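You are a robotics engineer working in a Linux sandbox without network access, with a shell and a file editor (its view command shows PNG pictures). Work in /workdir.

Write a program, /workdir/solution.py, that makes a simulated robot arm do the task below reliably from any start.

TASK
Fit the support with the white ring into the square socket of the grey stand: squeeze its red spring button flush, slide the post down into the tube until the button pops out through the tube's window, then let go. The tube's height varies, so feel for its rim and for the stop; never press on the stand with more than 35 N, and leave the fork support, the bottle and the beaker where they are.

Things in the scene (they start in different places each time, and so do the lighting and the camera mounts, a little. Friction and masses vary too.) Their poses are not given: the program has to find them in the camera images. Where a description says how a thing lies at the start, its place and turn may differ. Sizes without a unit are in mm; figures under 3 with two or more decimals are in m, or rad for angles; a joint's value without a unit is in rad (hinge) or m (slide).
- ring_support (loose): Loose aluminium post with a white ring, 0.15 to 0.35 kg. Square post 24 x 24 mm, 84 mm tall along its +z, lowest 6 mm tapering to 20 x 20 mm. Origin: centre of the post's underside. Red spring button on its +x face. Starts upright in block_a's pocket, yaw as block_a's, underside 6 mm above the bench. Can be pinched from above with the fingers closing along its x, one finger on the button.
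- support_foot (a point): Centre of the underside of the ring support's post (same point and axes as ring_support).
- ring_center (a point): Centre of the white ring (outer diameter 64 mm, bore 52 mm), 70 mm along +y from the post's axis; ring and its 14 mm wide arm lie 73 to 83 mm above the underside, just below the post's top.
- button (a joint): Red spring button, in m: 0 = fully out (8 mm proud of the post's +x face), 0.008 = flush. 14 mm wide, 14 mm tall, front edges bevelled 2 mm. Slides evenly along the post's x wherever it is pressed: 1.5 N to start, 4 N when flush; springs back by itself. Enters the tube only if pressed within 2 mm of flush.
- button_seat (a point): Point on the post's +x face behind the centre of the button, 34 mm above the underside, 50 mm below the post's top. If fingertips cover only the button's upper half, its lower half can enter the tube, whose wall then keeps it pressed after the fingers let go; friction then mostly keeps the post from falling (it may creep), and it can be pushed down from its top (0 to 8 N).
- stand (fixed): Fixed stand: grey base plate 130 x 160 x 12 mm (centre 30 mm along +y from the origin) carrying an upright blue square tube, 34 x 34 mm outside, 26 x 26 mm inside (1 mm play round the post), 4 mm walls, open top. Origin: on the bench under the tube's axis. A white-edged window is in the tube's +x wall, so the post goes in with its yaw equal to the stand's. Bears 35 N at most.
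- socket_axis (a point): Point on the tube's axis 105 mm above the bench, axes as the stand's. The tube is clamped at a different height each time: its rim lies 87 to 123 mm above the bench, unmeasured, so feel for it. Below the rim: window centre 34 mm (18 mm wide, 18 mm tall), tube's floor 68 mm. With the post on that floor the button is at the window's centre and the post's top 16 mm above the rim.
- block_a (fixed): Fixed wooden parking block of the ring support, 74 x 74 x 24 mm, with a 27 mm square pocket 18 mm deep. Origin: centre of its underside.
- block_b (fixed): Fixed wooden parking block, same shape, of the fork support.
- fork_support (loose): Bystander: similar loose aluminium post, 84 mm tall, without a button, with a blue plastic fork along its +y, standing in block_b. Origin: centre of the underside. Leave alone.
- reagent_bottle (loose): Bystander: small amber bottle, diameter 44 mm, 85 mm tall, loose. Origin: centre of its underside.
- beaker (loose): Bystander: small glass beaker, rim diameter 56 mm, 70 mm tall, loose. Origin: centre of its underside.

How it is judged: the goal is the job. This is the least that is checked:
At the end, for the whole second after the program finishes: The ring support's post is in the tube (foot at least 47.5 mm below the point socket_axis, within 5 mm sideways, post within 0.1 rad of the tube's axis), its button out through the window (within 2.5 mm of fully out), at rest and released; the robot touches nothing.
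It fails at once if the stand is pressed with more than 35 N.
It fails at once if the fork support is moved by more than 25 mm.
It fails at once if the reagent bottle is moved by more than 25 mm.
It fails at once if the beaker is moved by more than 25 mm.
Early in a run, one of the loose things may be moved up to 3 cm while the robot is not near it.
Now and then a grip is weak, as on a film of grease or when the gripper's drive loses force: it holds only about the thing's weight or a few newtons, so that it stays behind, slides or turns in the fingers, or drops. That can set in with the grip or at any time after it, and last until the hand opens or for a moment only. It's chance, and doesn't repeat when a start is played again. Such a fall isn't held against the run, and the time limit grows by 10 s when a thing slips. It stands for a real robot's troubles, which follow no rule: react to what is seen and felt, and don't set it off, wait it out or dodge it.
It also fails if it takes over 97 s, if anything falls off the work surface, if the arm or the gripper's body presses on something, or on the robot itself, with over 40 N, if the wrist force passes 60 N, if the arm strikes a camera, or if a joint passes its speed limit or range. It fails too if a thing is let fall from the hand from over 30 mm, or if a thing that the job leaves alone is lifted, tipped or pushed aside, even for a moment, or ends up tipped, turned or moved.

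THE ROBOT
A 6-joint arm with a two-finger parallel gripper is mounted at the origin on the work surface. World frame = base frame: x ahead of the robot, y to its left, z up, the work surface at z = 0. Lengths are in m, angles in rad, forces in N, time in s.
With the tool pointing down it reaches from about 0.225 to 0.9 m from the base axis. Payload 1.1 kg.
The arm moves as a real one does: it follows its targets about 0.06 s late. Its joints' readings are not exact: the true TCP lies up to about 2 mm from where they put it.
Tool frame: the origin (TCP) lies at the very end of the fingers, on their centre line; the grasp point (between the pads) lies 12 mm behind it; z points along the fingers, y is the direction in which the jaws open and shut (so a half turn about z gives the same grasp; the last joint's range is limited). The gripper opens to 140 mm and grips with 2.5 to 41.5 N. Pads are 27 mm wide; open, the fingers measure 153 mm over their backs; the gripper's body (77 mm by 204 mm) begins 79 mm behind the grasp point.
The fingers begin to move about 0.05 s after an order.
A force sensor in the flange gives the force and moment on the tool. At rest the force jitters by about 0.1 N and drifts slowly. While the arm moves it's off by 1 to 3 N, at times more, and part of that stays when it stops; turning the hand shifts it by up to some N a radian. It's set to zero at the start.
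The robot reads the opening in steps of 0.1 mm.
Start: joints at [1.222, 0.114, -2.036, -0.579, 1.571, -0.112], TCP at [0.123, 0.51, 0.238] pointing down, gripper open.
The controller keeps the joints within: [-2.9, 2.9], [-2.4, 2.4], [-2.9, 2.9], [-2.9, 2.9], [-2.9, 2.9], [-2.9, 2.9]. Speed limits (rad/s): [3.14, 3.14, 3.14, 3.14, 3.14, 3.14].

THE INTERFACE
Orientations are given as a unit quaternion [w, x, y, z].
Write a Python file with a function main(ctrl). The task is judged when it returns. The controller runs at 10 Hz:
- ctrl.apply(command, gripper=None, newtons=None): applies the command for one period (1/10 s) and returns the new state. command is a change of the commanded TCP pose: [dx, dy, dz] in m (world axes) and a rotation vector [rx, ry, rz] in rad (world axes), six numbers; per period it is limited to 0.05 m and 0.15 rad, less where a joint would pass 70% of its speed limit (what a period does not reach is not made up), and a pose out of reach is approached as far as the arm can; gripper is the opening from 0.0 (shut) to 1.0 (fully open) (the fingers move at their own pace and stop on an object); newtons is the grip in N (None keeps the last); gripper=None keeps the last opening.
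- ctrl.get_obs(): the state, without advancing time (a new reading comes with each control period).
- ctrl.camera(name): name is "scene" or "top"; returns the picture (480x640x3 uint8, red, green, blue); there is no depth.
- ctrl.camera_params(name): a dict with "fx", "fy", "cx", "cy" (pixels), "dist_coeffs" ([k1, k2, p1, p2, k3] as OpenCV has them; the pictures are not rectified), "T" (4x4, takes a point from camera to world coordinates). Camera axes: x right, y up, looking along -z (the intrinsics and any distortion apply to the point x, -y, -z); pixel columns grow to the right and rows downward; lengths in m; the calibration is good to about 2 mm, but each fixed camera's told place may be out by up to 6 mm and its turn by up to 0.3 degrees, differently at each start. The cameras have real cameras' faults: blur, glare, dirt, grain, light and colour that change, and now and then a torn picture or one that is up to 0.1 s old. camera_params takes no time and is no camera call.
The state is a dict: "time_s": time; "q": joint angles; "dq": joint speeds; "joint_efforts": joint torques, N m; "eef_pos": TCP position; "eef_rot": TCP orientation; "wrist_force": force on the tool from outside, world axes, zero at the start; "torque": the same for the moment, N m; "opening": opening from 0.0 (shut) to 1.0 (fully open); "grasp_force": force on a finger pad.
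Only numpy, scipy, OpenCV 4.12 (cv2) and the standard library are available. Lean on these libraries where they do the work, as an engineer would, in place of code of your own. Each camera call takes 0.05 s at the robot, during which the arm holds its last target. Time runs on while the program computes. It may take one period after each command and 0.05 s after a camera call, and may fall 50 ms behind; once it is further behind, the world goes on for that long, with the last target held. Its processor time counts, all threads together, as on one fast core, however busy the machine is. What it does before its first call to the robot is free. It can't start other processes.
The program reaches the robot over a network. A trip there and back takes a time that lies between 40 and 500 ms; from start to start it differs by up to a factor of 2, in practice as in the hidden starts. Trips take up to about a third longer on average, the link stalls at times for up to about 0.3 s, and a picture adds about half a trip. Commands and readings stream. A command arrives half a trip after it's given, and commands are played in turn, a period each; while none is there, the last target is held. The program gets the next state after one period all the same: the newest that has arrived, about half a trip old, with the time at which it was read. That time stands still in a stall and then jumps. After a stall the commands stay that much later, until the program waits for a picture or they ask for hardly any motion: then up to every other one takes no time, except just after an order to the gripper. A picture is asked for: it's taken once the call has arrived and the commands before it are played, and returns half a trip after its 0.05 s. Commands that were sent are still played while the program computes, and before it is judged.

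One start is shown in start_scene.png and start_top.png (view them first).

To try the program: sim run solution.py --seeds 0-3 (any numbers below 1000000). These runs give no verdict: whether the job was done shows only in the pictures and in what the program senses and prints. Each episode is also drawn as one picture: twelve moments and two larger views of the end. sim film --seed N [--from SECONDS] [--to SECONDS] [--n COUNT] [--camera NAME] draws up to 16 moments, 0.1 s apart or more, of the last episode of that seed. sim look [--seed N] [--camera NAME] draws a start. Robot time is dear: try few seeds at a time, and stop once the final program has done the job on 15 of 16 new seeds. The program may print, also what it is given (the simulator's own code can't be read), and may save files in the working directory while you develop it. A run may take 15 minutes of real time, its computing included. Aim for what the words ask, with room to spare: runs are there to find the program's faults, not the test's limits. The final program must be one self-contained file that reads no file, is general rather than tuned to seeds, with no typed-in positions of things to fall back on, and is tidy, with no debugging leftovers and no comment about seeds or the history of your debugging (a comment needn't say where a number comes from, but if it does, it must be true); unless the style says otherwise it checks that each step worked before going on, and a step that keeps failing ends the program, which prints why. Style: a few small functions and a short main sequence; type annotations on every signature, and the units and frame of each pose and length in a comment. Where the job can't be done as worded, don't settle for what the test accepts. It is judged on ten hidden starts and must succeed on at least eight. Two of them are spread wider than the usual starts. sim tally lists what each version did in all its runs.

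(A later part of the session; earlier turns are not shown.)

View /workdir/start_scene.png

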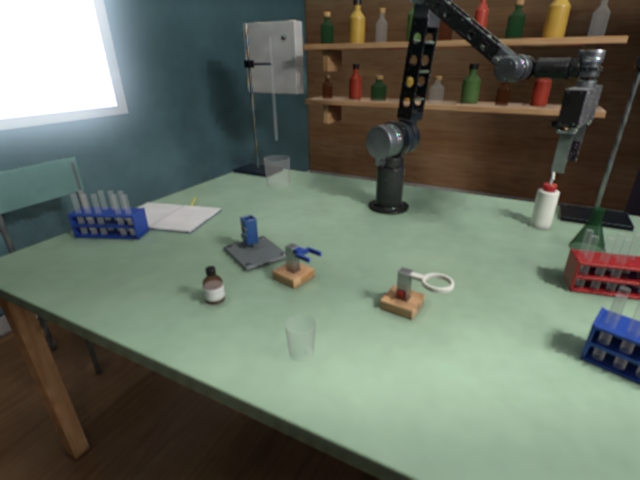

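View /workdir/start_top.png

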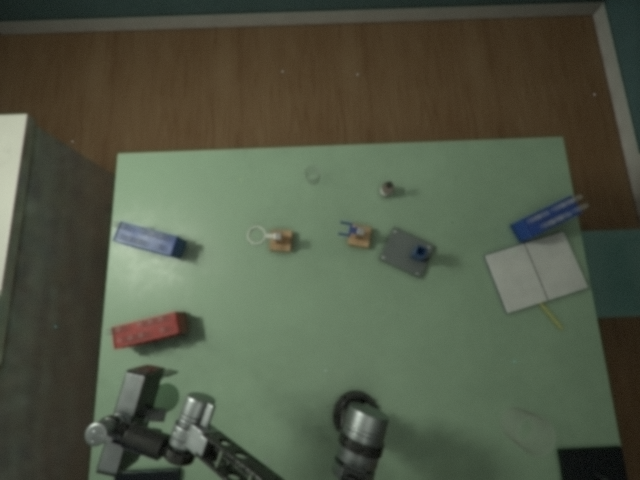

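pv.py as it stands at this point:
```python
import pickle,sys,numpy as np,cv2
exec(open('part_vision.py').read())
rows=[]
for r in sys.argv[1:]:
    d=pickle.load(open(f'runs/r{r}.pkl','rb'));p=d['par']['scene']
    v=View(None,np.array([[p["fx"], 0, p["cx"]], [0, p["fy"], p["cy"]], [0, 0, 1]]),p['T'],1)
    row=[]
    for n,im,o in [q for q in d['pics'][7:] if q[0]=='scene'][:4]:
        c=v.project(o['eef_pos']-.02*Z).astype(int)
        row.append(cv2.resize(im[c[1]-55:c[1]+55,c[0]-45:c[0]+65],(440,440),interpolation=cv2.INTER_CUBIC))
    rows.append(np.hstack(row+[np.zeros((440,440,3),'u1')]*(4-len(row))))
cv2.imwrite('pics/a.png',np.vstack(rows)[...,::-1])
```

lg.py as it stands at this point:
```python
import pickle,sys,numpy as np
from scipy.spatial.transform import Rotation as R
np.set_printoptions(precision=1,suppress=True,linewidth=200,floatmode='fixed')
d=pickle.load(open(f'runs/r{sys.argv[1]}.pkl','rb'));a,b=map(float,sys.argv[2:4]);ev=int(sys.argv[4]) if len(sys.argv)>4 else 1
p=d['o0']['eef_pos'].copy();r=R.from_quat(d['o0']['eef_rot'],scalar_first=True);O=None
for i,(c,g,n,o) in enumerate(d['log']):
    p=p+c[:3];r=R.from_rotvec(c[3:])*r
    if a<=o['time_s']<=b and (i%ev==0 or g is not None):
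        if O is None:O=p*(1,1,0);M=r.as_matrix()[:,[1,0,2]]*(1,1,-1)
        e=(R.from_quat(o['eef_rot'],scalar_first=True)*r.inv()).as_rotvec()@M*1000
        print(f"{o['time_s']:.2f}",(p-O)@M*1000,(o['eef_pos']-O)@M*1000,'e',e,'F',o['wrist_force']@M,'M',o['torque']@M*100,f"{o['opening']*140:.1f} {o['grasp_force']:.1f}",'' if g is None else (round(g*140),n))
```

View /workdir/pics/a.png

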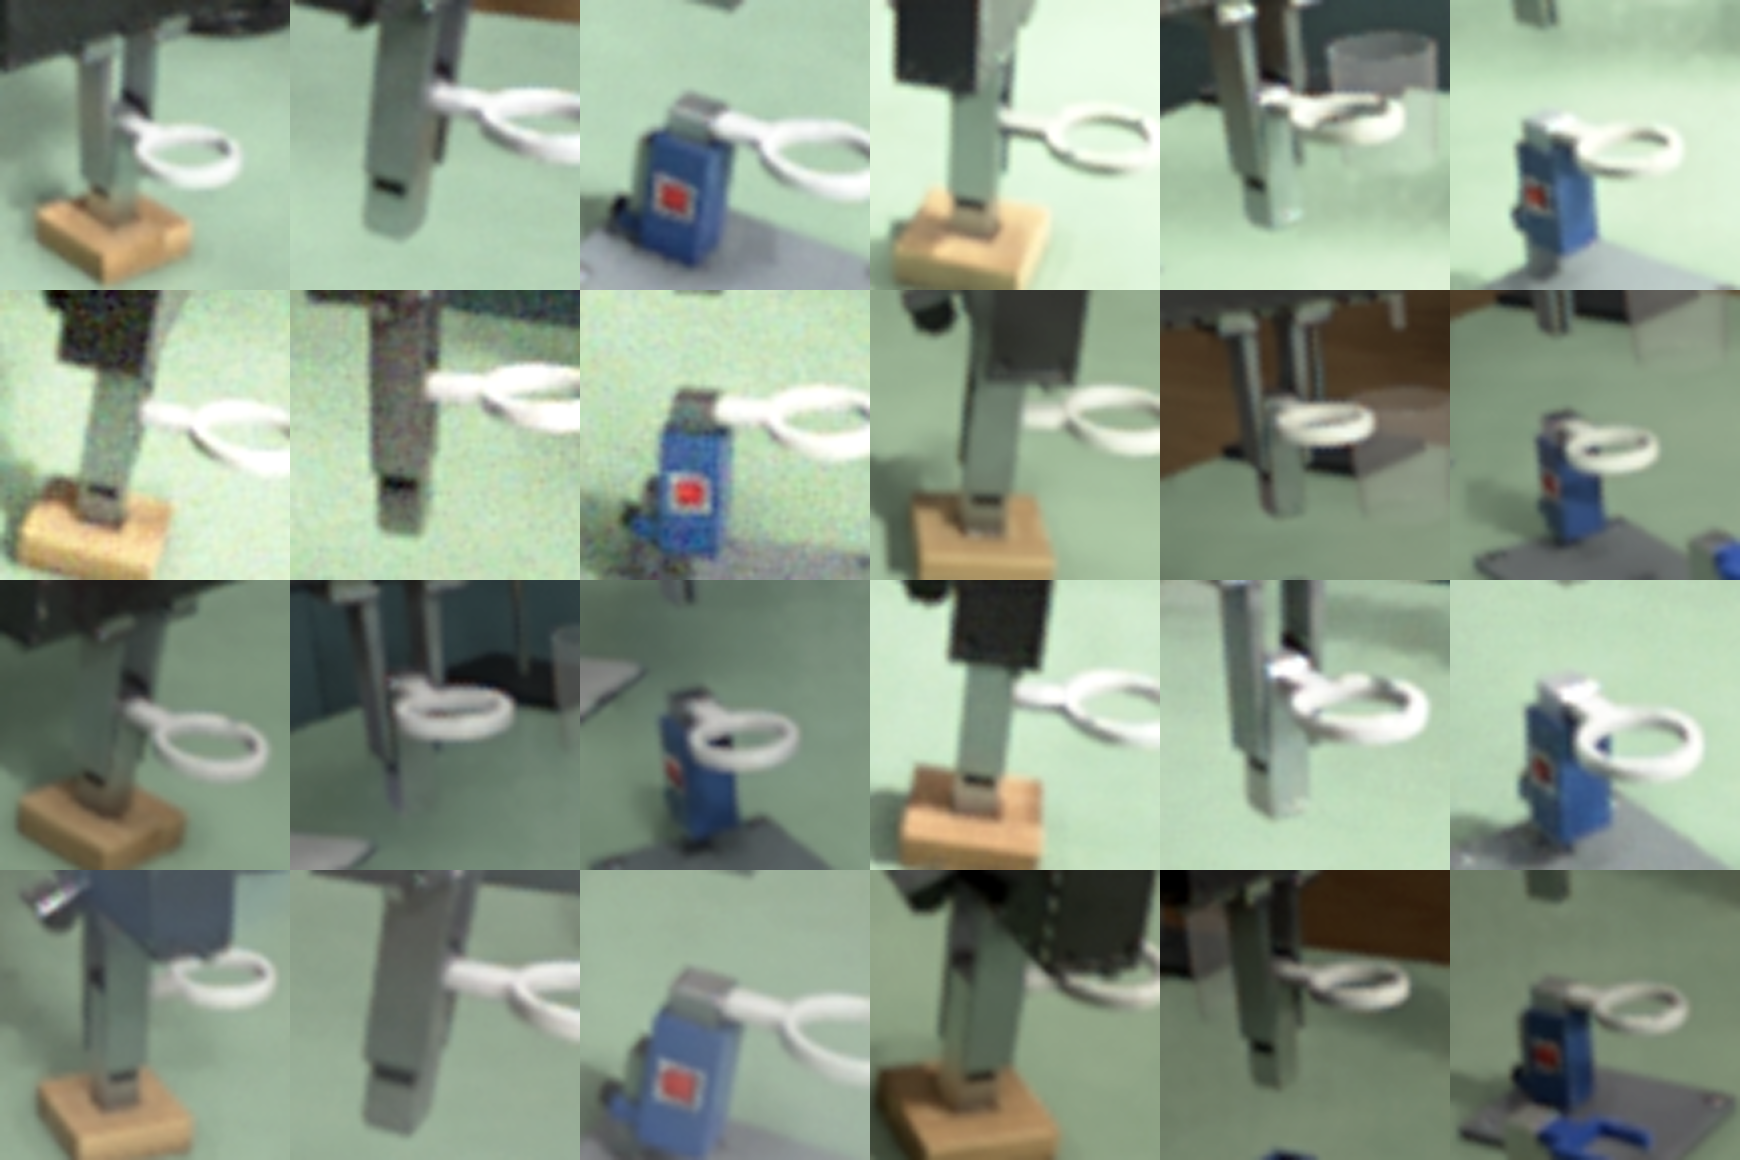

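```bash
cd /workdir; cat > part_inj.py <<'E'

def _pick(arm, seen):
    foot, yaw = seen.parked[:3], seen.parked[3]
    slip = {'slide': (0.018, 0), 'tilt': (0.004, -0.25), 'side': (0, 0)}[MODE]
    slip = np.array(slip, float)
    hand = upright(yaw, slip[1])
    tcp = foot - hand.as_matrix() @ TOOL_TO_HAND @ in_hand(slip)[0] + turn(yaw) @ Y * 0.0045 * (MODE == 'side')
    arm.move(np.r_[arm.target[:2], 0.15]); arm.move(np.r_[tcp[:2], 0.15], hand, gap=0.06)
    arm.reach(np.r_[tcp[:2], 0.11], hand); arm.move(tcp); pinch(arm, POST_WIDTH); arm.fingers(0, 40)
    arm.move(arm.target + 0.013 * Z, speed=0.03)
if MODE == 'drop':
    _fd = Arm.feel_down; _n = [0]
    def fd(s, stop, rest, limit, most, give=0.0):
        if give and not _n[0]:
            _n[0] = 1; s.fingers(0.034); s.move(s.target + 0.04 * Z); s.fingers(0.0); return False
        return _fd(s, stop, rest, limit, most, give)
    Arm.feel_down = fd
else:
    pick = _pick
E
cat part_vision.py part_arm.py part_dbg.py > dev.py
for m in slide:13 tilt:14 side:19 drop:21; do (cat dev.py; echo "MODE='${m%:*}'"; cat part_inj.py) > inj_${m%:*}.py; echo == $m; sim run inj_${m%:*}.py --seeds ${m#*:}-${m#*:} | cut -c1-200; done; sim run dev.py --seeds 22-22; sim tally | tail -6
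```

```text
== slide:13
seed 13: ran (78.88 s, 3.07 s of it while the program computed)
  peaks (forces smoothed over 0.04 s; joint_speed as a share of its limit): {'wrist_N': 14.66, 'joint_speed': 0.55}
  printed:
    runs/r5653.pkl
    t 22.1667 lag 0.7832999999999994 felt-seen [ 0.947 -2.506  0.387] [0.545 0.304 0.091]
    slip [18.  0.] [18.998 -3.443] 0.673266 -0.1312658
    in 43.8333 [ 1.116  0.976 26.94 ]
    slip [18.  0.] [19.255 -5.229] 0.68813896 -0.27036136
    again 55.4417 [-0.307  0.171 -0.01 ]
    pushed 74.6583 True [1.504 0.477 0.137]
    The ring support is seated in the stand.
seed 13 drawn, picture: /workdir/pics/film_30_13.png
1 run
== tilt:14
seed 14: ran (69.39 s, 2.42 s of it while the program computed)
  peaks (forces smoothed over 0.04 s; joint_speed as a share of its limit): {'wrist_N': 20.96, 'joint_speed': 0.46}
  printed:
    runs/r4328.pkl
    t 22.5 lag 0.7916999999999994 felt-seen [ 1.515 -5.18   0.462] [0.637 0.042 0.12 ]
    slip [   2. -280.] [   5.112 -250.791] 0.77637076 -0.22447099
    in 44.575 [-0.018  2.95   2.546]
    slip [   2. -280.] [   5.462 -254.039] 0.67262566 -0.09888988
    again 55.3083 [ 1.157 -0.178  8.182]
    pushed 65.0667 True [ 1.71  -0.037  0.159]
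    The ring support is seated in the stand.
seed 14 drawn, picture: /workdir/pics/film_31_14.png
1 run
== side:19
seed 19: ran (62.45 s, 2.56 s of it while the program computed)
  peaks (forces smoothed over 0.04 s; joint_speed as a share of its limit): {'wrist_N': 16.06, 'joint_speed': 0.42}
  printed:
    runs/r8508.pkl
    t 23.0417 lag 0.7915999999999996 felt-seen [-1.638 -6.18   0.174] [0.655 0.004 0.106]
    slip [-2.  0.] [ 1.306 14.106] 0.43521023 0.45217928
    in 38.9417 [ 1.829  0.812 36.554]
    slip [-2.  0.] [ 2.623 39.186] 0.5631765 0.5423657
    in 50.4917 [ 0.285  3.809 -0.018]
    pushed 58.3083 True [ 0.745 -0.09   0.007]
    The ring support is seated in the stand.
seed 19 drawn, picture: /workdir/pics/film_32_19.png
1 run
== drop:21
seed 21: ran (46.05 s, 2.42 s of it while the program computed)
  peaks (forces smoothed over 0.04 s; joint_speed as a share of its limit): {'wrist_N': 15.79, 'joint_speed': 0.52}
  printed:
    runs/r1176.pkl
    t 22.2667 lag 0.7167000000000001 felt-seen [-1.514 -3.554  0.153] [0.479 0.267 0.094]
    slip [-2.  0.] [ -0.577 -11.797] 0.3535271 0.36642316
    slip [-2.  0.] [ 0.193 -0.613] 0.30801907 0.36259973
    in 40.6833 [ 0.099  0.238 80.724]
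    where [np.float32(-0.085780345), np.float32(-0.008120376), np.float32(-0.062962346)]
    Stopped: the support fell and is neither in its pocket nor in the tube.
seed 21 drawn, picture: /workdir/pics/film_33_21.png
1 run
seed 22: ran (54.68 s, 2.02 s of it while the program computed)
  peaks (forces smoothed over 0.04 s; joint_speed as a share of its limit): {'wrist_N': 16.37, 'joint_speed': 0.48}
  printed:
    runs/r7802.pkl
    t 19.2 lag 0.6083000000000005 felt-seen [ 4.292 -2.106  0.663] [0.516 0.265 0.107]
    slip [ -4. -40.] [ -3.486 -52.51 ] 0.47558254 0.50515306
    slip [0. 0.] [ 1.766 -3.525] 0.01545133 0.62720454
    in 43.3917 [ 0.225  0.083 -0.02 ]
    pushed 50.9917 True [1.241 0.502 0.108]
    The ring support is seated in the stand.
seed 22 drawn, picture: /workdir/pics/film_34_22.png
1 run
version 6, inj_slide.py: 1 runs, on seeds 13; peak wrist force 15 N, highest fall 4 mm, largest shift of a thing to be left alone 0 mm
version 7, inj_tilt.py: 1 runs, on seeds 14; peak wrist force 21 N, highest fall 2 mm, largest shift of a thing to be left alone 0 mm
version 8, inj_side.py: 1 runs, on seeds 19; peak wrist force 16 N, highest fall 0 mm, largest shift of a thing to be left alone 0 mm
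version 9, inj_drop.py: 1 runs, on seeds 21; peak wrist force 16 N, highest fall 58 mm, largest shift of a thing to be left alone 0 mm
version 10, dev.py: 1 runs, on seeds 22; peak wrist force 16 N, highest fall 0 mm, largest shift of a thing to be left alone 0 mm
The program as it stands hasn't run.
```

```bash
cd /workdir; python3 pv.py 7802 1176; sim film --seed 21 --from 38 --to 42.4 --n 12 --camera scene
```

View /workdir/pics/a.png

View /workdir/pics/film_33_21.png

```text
picture: /workdir/pics/part_1_21.png
```

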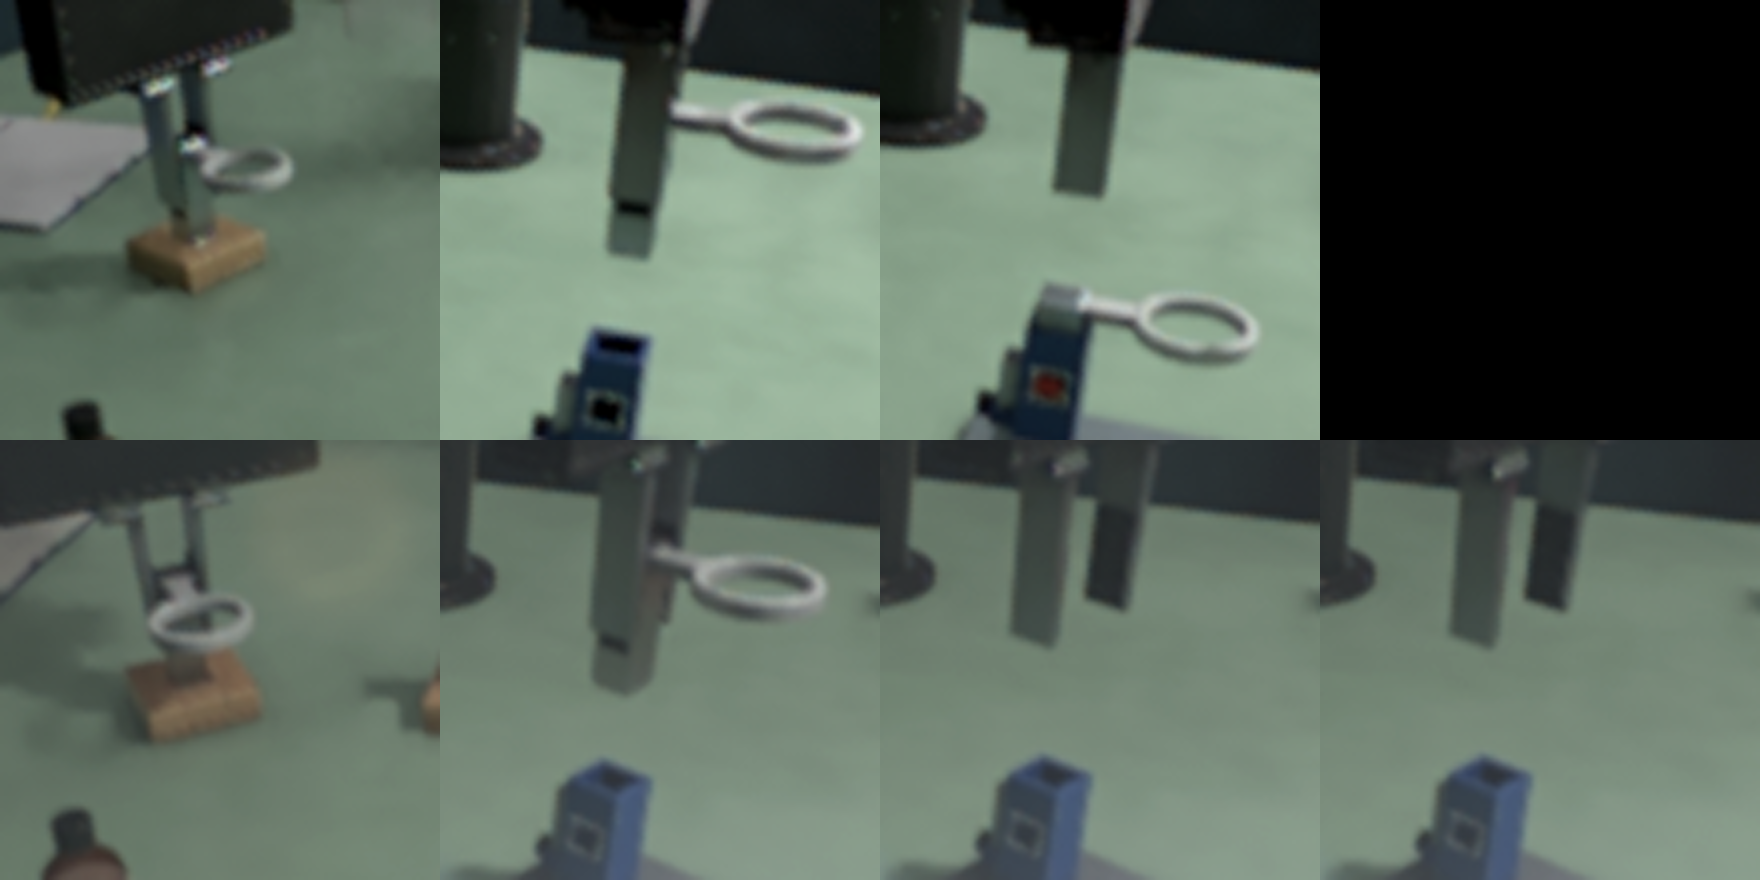

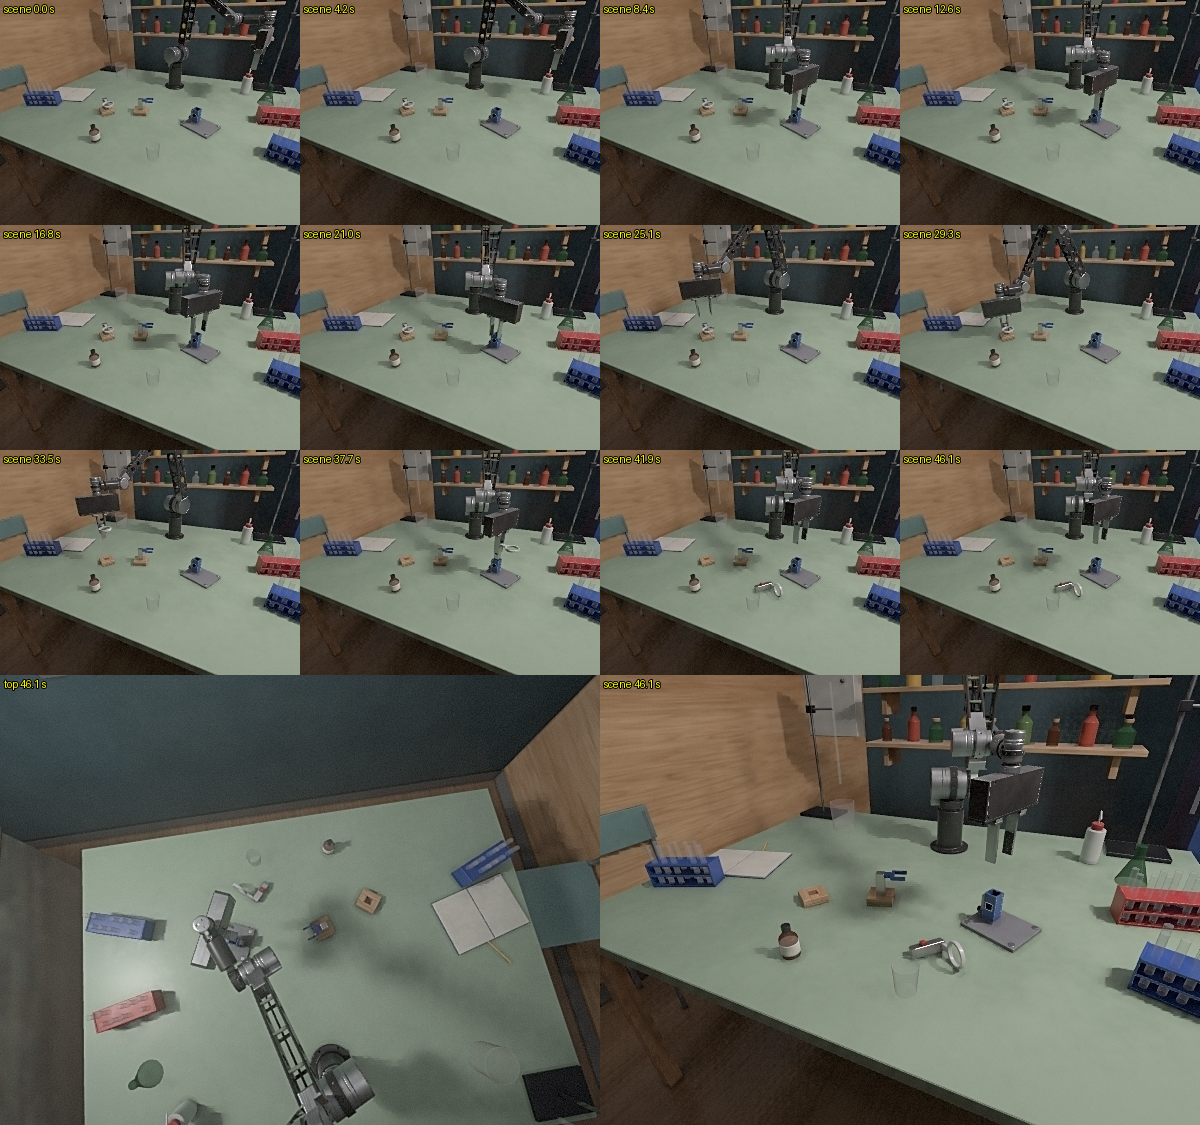

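```bash
cd /workdir; python3 lg.py 5653 55 76 4 | cut -c1-150
```

```text
55.28 [-0.1 -0.2 89.1] [ 0.0  0.7 91.0] e [ 2.4 -0.6  0.1] F [-1.3 -1.7  3.2] M [-37.2  45.3   1.2] 23.9 43.0 
55.52 [-0.1 -0.3 90.1] [ 0.1  0.7 91.0] e [ 2.9 -1.2  0.2] F [-3.2 -4.0  6.1] M [-81.7  97.1   3.7] 23.9 43.7 (0, 2.5)
55.67 [-0.1 -0.3 90.1] [ 0.1  0.7 91.0] e [ 3.0 -1.3  0.1] F [-3.4 -4.3  6.3] M [-86.1 102.4   4.2] 23.9 43.9 
56.08 [-0.1 -0.3 90.1] [ 0.3  0.7 91.0] e [ 2.9 -2.1  0.1] F [ 2.8  0.3 -1.1] M [  0.7 -34.9   3.7] 26.0 3.4 
56.47 [-0.1 -0.3 90.1] [ 0.2  0.7 91.0] e [ 2.5 -1.2  0.1] F [ 2.9  0.9 -0.5] M [  9.2 -50.7   2.6] 25.7 3.6 
56.56 [-0.1 -0.3 90.1] [ 0.2  0.7 91.0] e [ 2.4 -1.1  0.1] F [ 3.5  0.5 -0.4] M [  8.7 -56.6   2.7] 25.7 3.6 (26, None)
56.67 [-0.1 -0.3 90.1] [ 0.2  0.7 91.0] e [ 2.4 -1.0  0.1] F [ 4.1  0.7 -0.5] M [ 10.2 -61.3   3.5] 25.7 3.5 (26, None)
56.77 [-0.1 -0.3 90.1] [ 0.2  0.7 91.0] e [ 2.4 -0.9  0.1] F [ 3.7  0.7 -0.6] M [ 10.0 -62.8   3.1] 25.7 3.5 (26, None)
56.88 [-0.1 -0.3 90.1] [ 0.2  0.7 91.0] e [ 2.3 -0.9  0.0] F [ 3.9  0.6 -0.6] M [  7.8 -66.9   2.8] 25.7 3.4 (26, None)
56.96 [-0.1 -0.3 90.1] [ 0.2  0.7 91.0] e [ 2.3 -0.9  0.0] F [ 4.0  0.4 -0.9] M [  8.5 -67.7   2.9] 25.7 3.4 (26, None)
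57.08 [-0.1 -0.3 90.1] [ 0.2  0.7 91.0] e [ 2.3 -0.8  0.0] F [ 3.9  0.3 -0.3] M [  2.5 -60.5   4.0] 25.8 2.9 (27, None)
57.14 [-0.1 -0.3 90.1] [ 0.2  0.7 91.0] e [ 2.4 -0.6  0.0] F [3.1 0.0 0.7] M [ -3.7 -51.4   1.9] 26.0 3.0 (27, None)
57.27 [-0.1 -0.3 90.1] [ 0.1  0.7 91.0] e [ 2.4 -0.5  0.0] F [ 2.7 -0.8  1.4] M [-12.6 -35.8   2.4] 26.2 3.0 (27, None)
57.38 [-0.1 -0.3 90.1] [ 0.0  0.7 91.0] e [ 2.5 -0.2  0.0] F [ 1.3 -1.4  3.3] M [-27.3 -11.3   0.9] 26.4 3.1 (27, None)
57.46 [-0.1 -0.3 90.1] [-0.0  0.7 91.0] e [ 2.5 -0.0  0.1] F [ 0.5 -1.7  4.1] M [-40.6   7.1   0.3] 26.5 3.2 (27, None)
57.58 [-0.1 -0.3 90.1] [-0.1  0.7 91.0] e [2.5 0.4 0.1] F [-0.2 -1.7  4.7] M [-42.0  20.3   0.0] 26.8 3.3 (28, None)
57.67 [-0.1 -0.3 90.1] [-0.2  0.7 91.0] e [2.6 0.6 0.1] F [-1.0 -1.9  4.9] M [-48.7  35.4   0.4] 26.9 3.4 (28, None)
57.77 [-0.1 -0.3 90.1] [-0.3  0.8 91.0] e [2.6 1.0 0.1] F [-1.4 -1.8  5.1] M [-52.9  48.7  -0.6] 27.2 3.7 (28, None)
57.85 [-0.1 -0.3 90.1] [-0.4  0.8 91.0] e [2.6 1.2 0.1] F [-1.7 -2.2  5.9] M [-55.5  57.7  -0.6] 27.2 3.7 (50, 7.0)
58.08 [-0.1 -0.3 90.1] [-0.6  0.8 91.0] e [2.7 1.9 0.1] F [-3.2 -2.5  6.5] M [-69.2  89.7  -1.9] 27.8 4.1 
58.48 [-0.1 -0.3 90.1] [-0.6  0.8 90.9] e [2.9 2.4 0.1] F [0.3 0.7 0.2] M [ 0.8 -0.4  1.6] 49.5 0.0 
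58.88 [-0.1 -0.3 93.8] [-0.7  0.8 90.9] e [2.9 2.5 0.0] F [0.2 0.2 0.2] M [-1.1  1.1  0.9] 50.0 0.0 
59.27 [  0.1  -0.3 111.6] [-0.8  0.5 91.1] e [2.1 3.1 0.0] F [ 0.7  0.0 -0.5] M [ 0.9 -0.2  1.7] 50.0 0.0 (0, None)
59.67 [  0.1  -0.3 109.6] [  0.5   1.1 115.5] e [ 4.2 -2.2  0.3] F [ 0.6 -0.0 -0.1] M [-1.8  0.8  1.5] 46.5 0.0 
60.08 [  0.1  -0.3 109.6] [  0.1   0.6 110.3] e [2.0 0.1 0.2] F [0.6 0.6 0.6] M [-1.9 -0.4  2.2] 0.4 0.0 
60.47 [  0.2  -0.4 108.7] [  0.2   0.4 110.2] e [ 1.9  0.0 -0.1] F [0.5 0.2 0.7] M [-0.9  0.2  1.8] 0.4 0.0 
60.87 [  0.2  -0.4 107.1] [  0.3   0.4 110.4] e [ 2.3 -0.4 -0.1] F [0.5 0.3 0.5] M [-1.4  0.5  1.5] 0.4 0.0 
61.27 [  0.2  -0.4 106.2] [  0.3   0.3 107.8] e [ 2.0 -0.2 -0.1] F [ 0.4  0.6 -0.0] M [-0.5 -0.1  1.9] 0.4 0.0 
61.66 [  0.2  -0.3 105.7] [  0.4   0.4 107.1] e [ 2.2 -0.4 -0.1] F [0.5 0.3 0.4] M [-0.7 -1.1  2.1] 0.4 0.0 
62.04 [  0.2  -0.3 105.2] [  0.6   0.6 107.0] e [ 2.8 -1.2 -0.1] F [0.1 0.1 3.3] M [-12.2   8.2   1.1] 0.4 1.2 
62.45 [  0.2  -0.3 104.8] [  0.9   0.8 107.1] e [ 3.6 -2.2 -0.1] F [-0.4 -0.9  6.5] M [-25.4  18.9   1.4] 0.4 3.0 
62.85 [  0.2  -0.3 104.3] [  1.2   1.0 107.1] e [ 4.3 -3.2 -0.1] F [-0.3 -0.8  8.0] M [-33.8  25.2   0.7] 0.4 3.8 
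63.23 [  0.2  -0.3 104.0] [  1.4   1.2 107.1] e [ 5.0 -4.2 -0.1] F [-0.8 -1.0  9.2] M [-37.5  29.7   1.8] 0.4 4.5 
63.66 [  0.2  -0.3 104.0] [  1.7   1.4 107.1] e [ 5.6 -5.1 -0.1] F [-1.3 -1.1 10.2] M [-40.6  32.6   0.1] 0.4 5.1 
64.08 [  0.2  -0.3 104.0] [  1.7   1.4 107.1] e [ 5.6 -5.1 -0.1] F [-0.9 -1.5 10.4] M [-40.3  33.1   1.0] 0.4 5.1 
64.37 [  0.2  -0.3 104.0] [  1.7   1.4 107.1] e [ 5.6 -5.1 -0.1] F [-1.5 -1.0 10.2] M [-41.1  33.2  -0.1] 0.4 5.1 
64.88 [  0.2  -0.3 104.0] [  1.7   1.4 107.1] e [ 5.6 -5.1 -0.1] F [-1.2 -1.1 10.0] M [-40.4  32.2   0.9] 0.4 5.1 
65.28 [  0.2  -0.3 104.0] [  1.7   1.4 107.1] e [ 5.6 -5.1 -0.1] F [-0.9 -1.2 10.5] M [-41.1  33.5   0.5] 0.4 5.1 
65.63 [  0.2  -0.3 104.0] [  1.7   1.4 107.1] e [ 5.6 -5.1 -0.1] F [-1.2 -1.2 10.4] M [-40.9  33.0   1.0] 0.4 5.1 
66.07 [  0.2  -0.3 104.0] [  1.7   1.4 107.1] e [ 5.6 -5.1 -0.1] F [-1.2 -0.9 10.6] M [-40.8  32.5   0.8] 0.4 5.1 
66.46 [  0.2  -0.3 104.0] [  1.7   1.4 107.1] e [ 5.6 -5.1 -0.1] F [-0.9 -0.8 10.3] M [-41.7  33.7   0.5] 0.4 5.1 
66.83 [  0.2  -0.3 104.0] [  1.7   1.4 107.1] e [ 5.6 -5.1 -0.1] F [-0.9 -1.1 10.7] M [-41.0  32.8   0.9] 0.4 5.1 
67.27 [  0.2  -0.3 104.0] [  1.7   1.4 107.1] e [ 5.6 -5.1 -0.1] F [-1.2 -1.2 10.1] M [-40.7  33.1   0.6] 0.4 5.1 
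67.67 [  0.2  -0.3 104.0] [  1.7   1.4 107.1] e [ 5.6 -5.1 -0.1] F [-1.0 -0.9 10.2] M [-42.0  32.5   0.4] 0.4 5.1 
68.02 [  0.2  -0.3 104.0] [  1.7   1.4 107.1] e [ 5.6 -5.1 -0.1] F [-1.3 -0.8 10.4] M [-40.9  33.0   0.2] 0.4 5.1 
68.47 [  0.2  -0.3 104.0] [  1.7   1.4 107.1] e [ 5.6 -5.1 -0.1] F [-1.1 -1.2 10.4] M [-40.3  33.3   0.7] 0.4 5.1 
68.88 [  0.2  -0.3 104.0] [  1.7   1.4 107.1] e [ 5.6 -5.1 -0.1] F [-1.4 -1.4 10.2] M [-41.5  31.9   1.1] 0.4 5.1 
69.22 [  0.2  -0.3 104.0] [  1.7   1.4 107.1] e [ 5.6 -5.1 -0.1] F [-0.9 -1.1 10.2] M [-40.9  32.2  -0.3] 0.4 5.1 
69.67 [  0.2  -0.3 104.0] [  1.7   1.4 107.1] e [ 5.6 -5.1 -0.1] F [-0.8 -1.2 10.4] M [-41.9  33.0   0.2] 0.4 5.1 
70.08 [  0.2  -0.3 104.0] [  1.7   1.4 107.1] e [ 5.6 -5.1 -0.1] F [-1.0 -0.9 10.7] M [-42.4  33.7   0.3] 0.4 5.1 
70.47 [  0.2  -0.3 104.0] [  1.7   1.4 107.1] e [ 5.6 -5.1 -0.1] F [-1.2 -1.1 10.7] M [-42.0  32.7   0.6] 0.4 5.1 
70.82 [  0.2  -0.3 104.0] [  1.7   1.4 107.1] e [ 5.6 -5.1 -0.1] F [-1.4 -1.3 10.5] M [-42.0  32.2  -0.2] 0.4 5.1 
71.27 [  0.2  -0.3 104.0] [  1.7   1.4 107.1] e [ 5.6 -5.1 -0.1] F [-1.1 -1.2 10.7] M [-41.8  33.1  -0.5] 0.4 5.1 
71.62 [  0.2  -0.3 104.0] [  1.7   1.4 107.1] e [ 5.6 -5.1 -0.1] F [-0.8 -1.1 10.5] M [-41.9  31.7   0.8] 0.4 5.1 
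72.08 [  0.2  -0.3 104.0] [  1.7   1.4 107.1] e [ 5.6 -5.1 -0.1] F [-0.7 -1.0 10.7] M [-42.3  32.7  -0.2] 0.4 5.1 
72.46 [  0.2  -0.3 104.0] [  1.7   1.4 107.1] e [ 5.6 -5.1 -0.1] F [-1.1 -1.3 10.6] M [-42.7  32.2   0.1] 0.4 5.1 
72.88 [  0.2  -0.3 104.0] [  1.7   1.4 107.1] e [ 5.6 -5.1 -0.1] F [-1.0 -1.2 10.7] M [-42.9  32.3  -0.1] 0.4 5.1 
73.28 [  0.2  -0.3 104.0] [  1.7   1.4 107.1] e [ 5.6 -5.1 -0.1] F [-0.9 -1.2 10.6] M [-41.3  32.5   0.7] 0.4 5.1 
73.67 [  0.2  -0.3 104.0] [  1.7   1.4 107.1] e [ 5.6 -5.1 -0.1] F [-0.9 -1.2 10.4] M [-42.2  32.7   1.8] 0.4 5.1 
74.07 [  0.2  -0.3 104.0] [  1.7   1.4 107.1] e [ 5.6 -5.1 -0.1] F [-0.9 -1.4 10.4] M [-42.2  32.8   0.9] 0.4 5.1 
74.47 [  0.2  -0.3 104.0] [  1.7   1.4 107.1] e [ 5.6 -5.1 -0.1] F [-0.7 -1.1 10.9] M [-41.8  33.3   1.0] 0.4 5.1 
74.86 [  0.2  -0.4 123.4] [  1.7   1.4 107.1] e [ 5.6 -5.1 -0.1] F [-1.0 -1.1 10.5] M [-42.8  32.6   0.9] 0.4 5.1 
75.28 [  0.2  -0.5 170.3] [ -1.6  -1.2 111.0] e [-3.1  5.8 -0.1] F [-0.2  0.2 -0.6] M [-3.9  0.8  0.4] 0.4 0.0 
75.67 [  0.2  -0.5 170.3] [  0.3   0.2 167.6] e [ 3.0 -1.7 -0.1] F [0.6 1.0 2.2] M [-0.1 -0.2  1.2] 0.4 0.0
```

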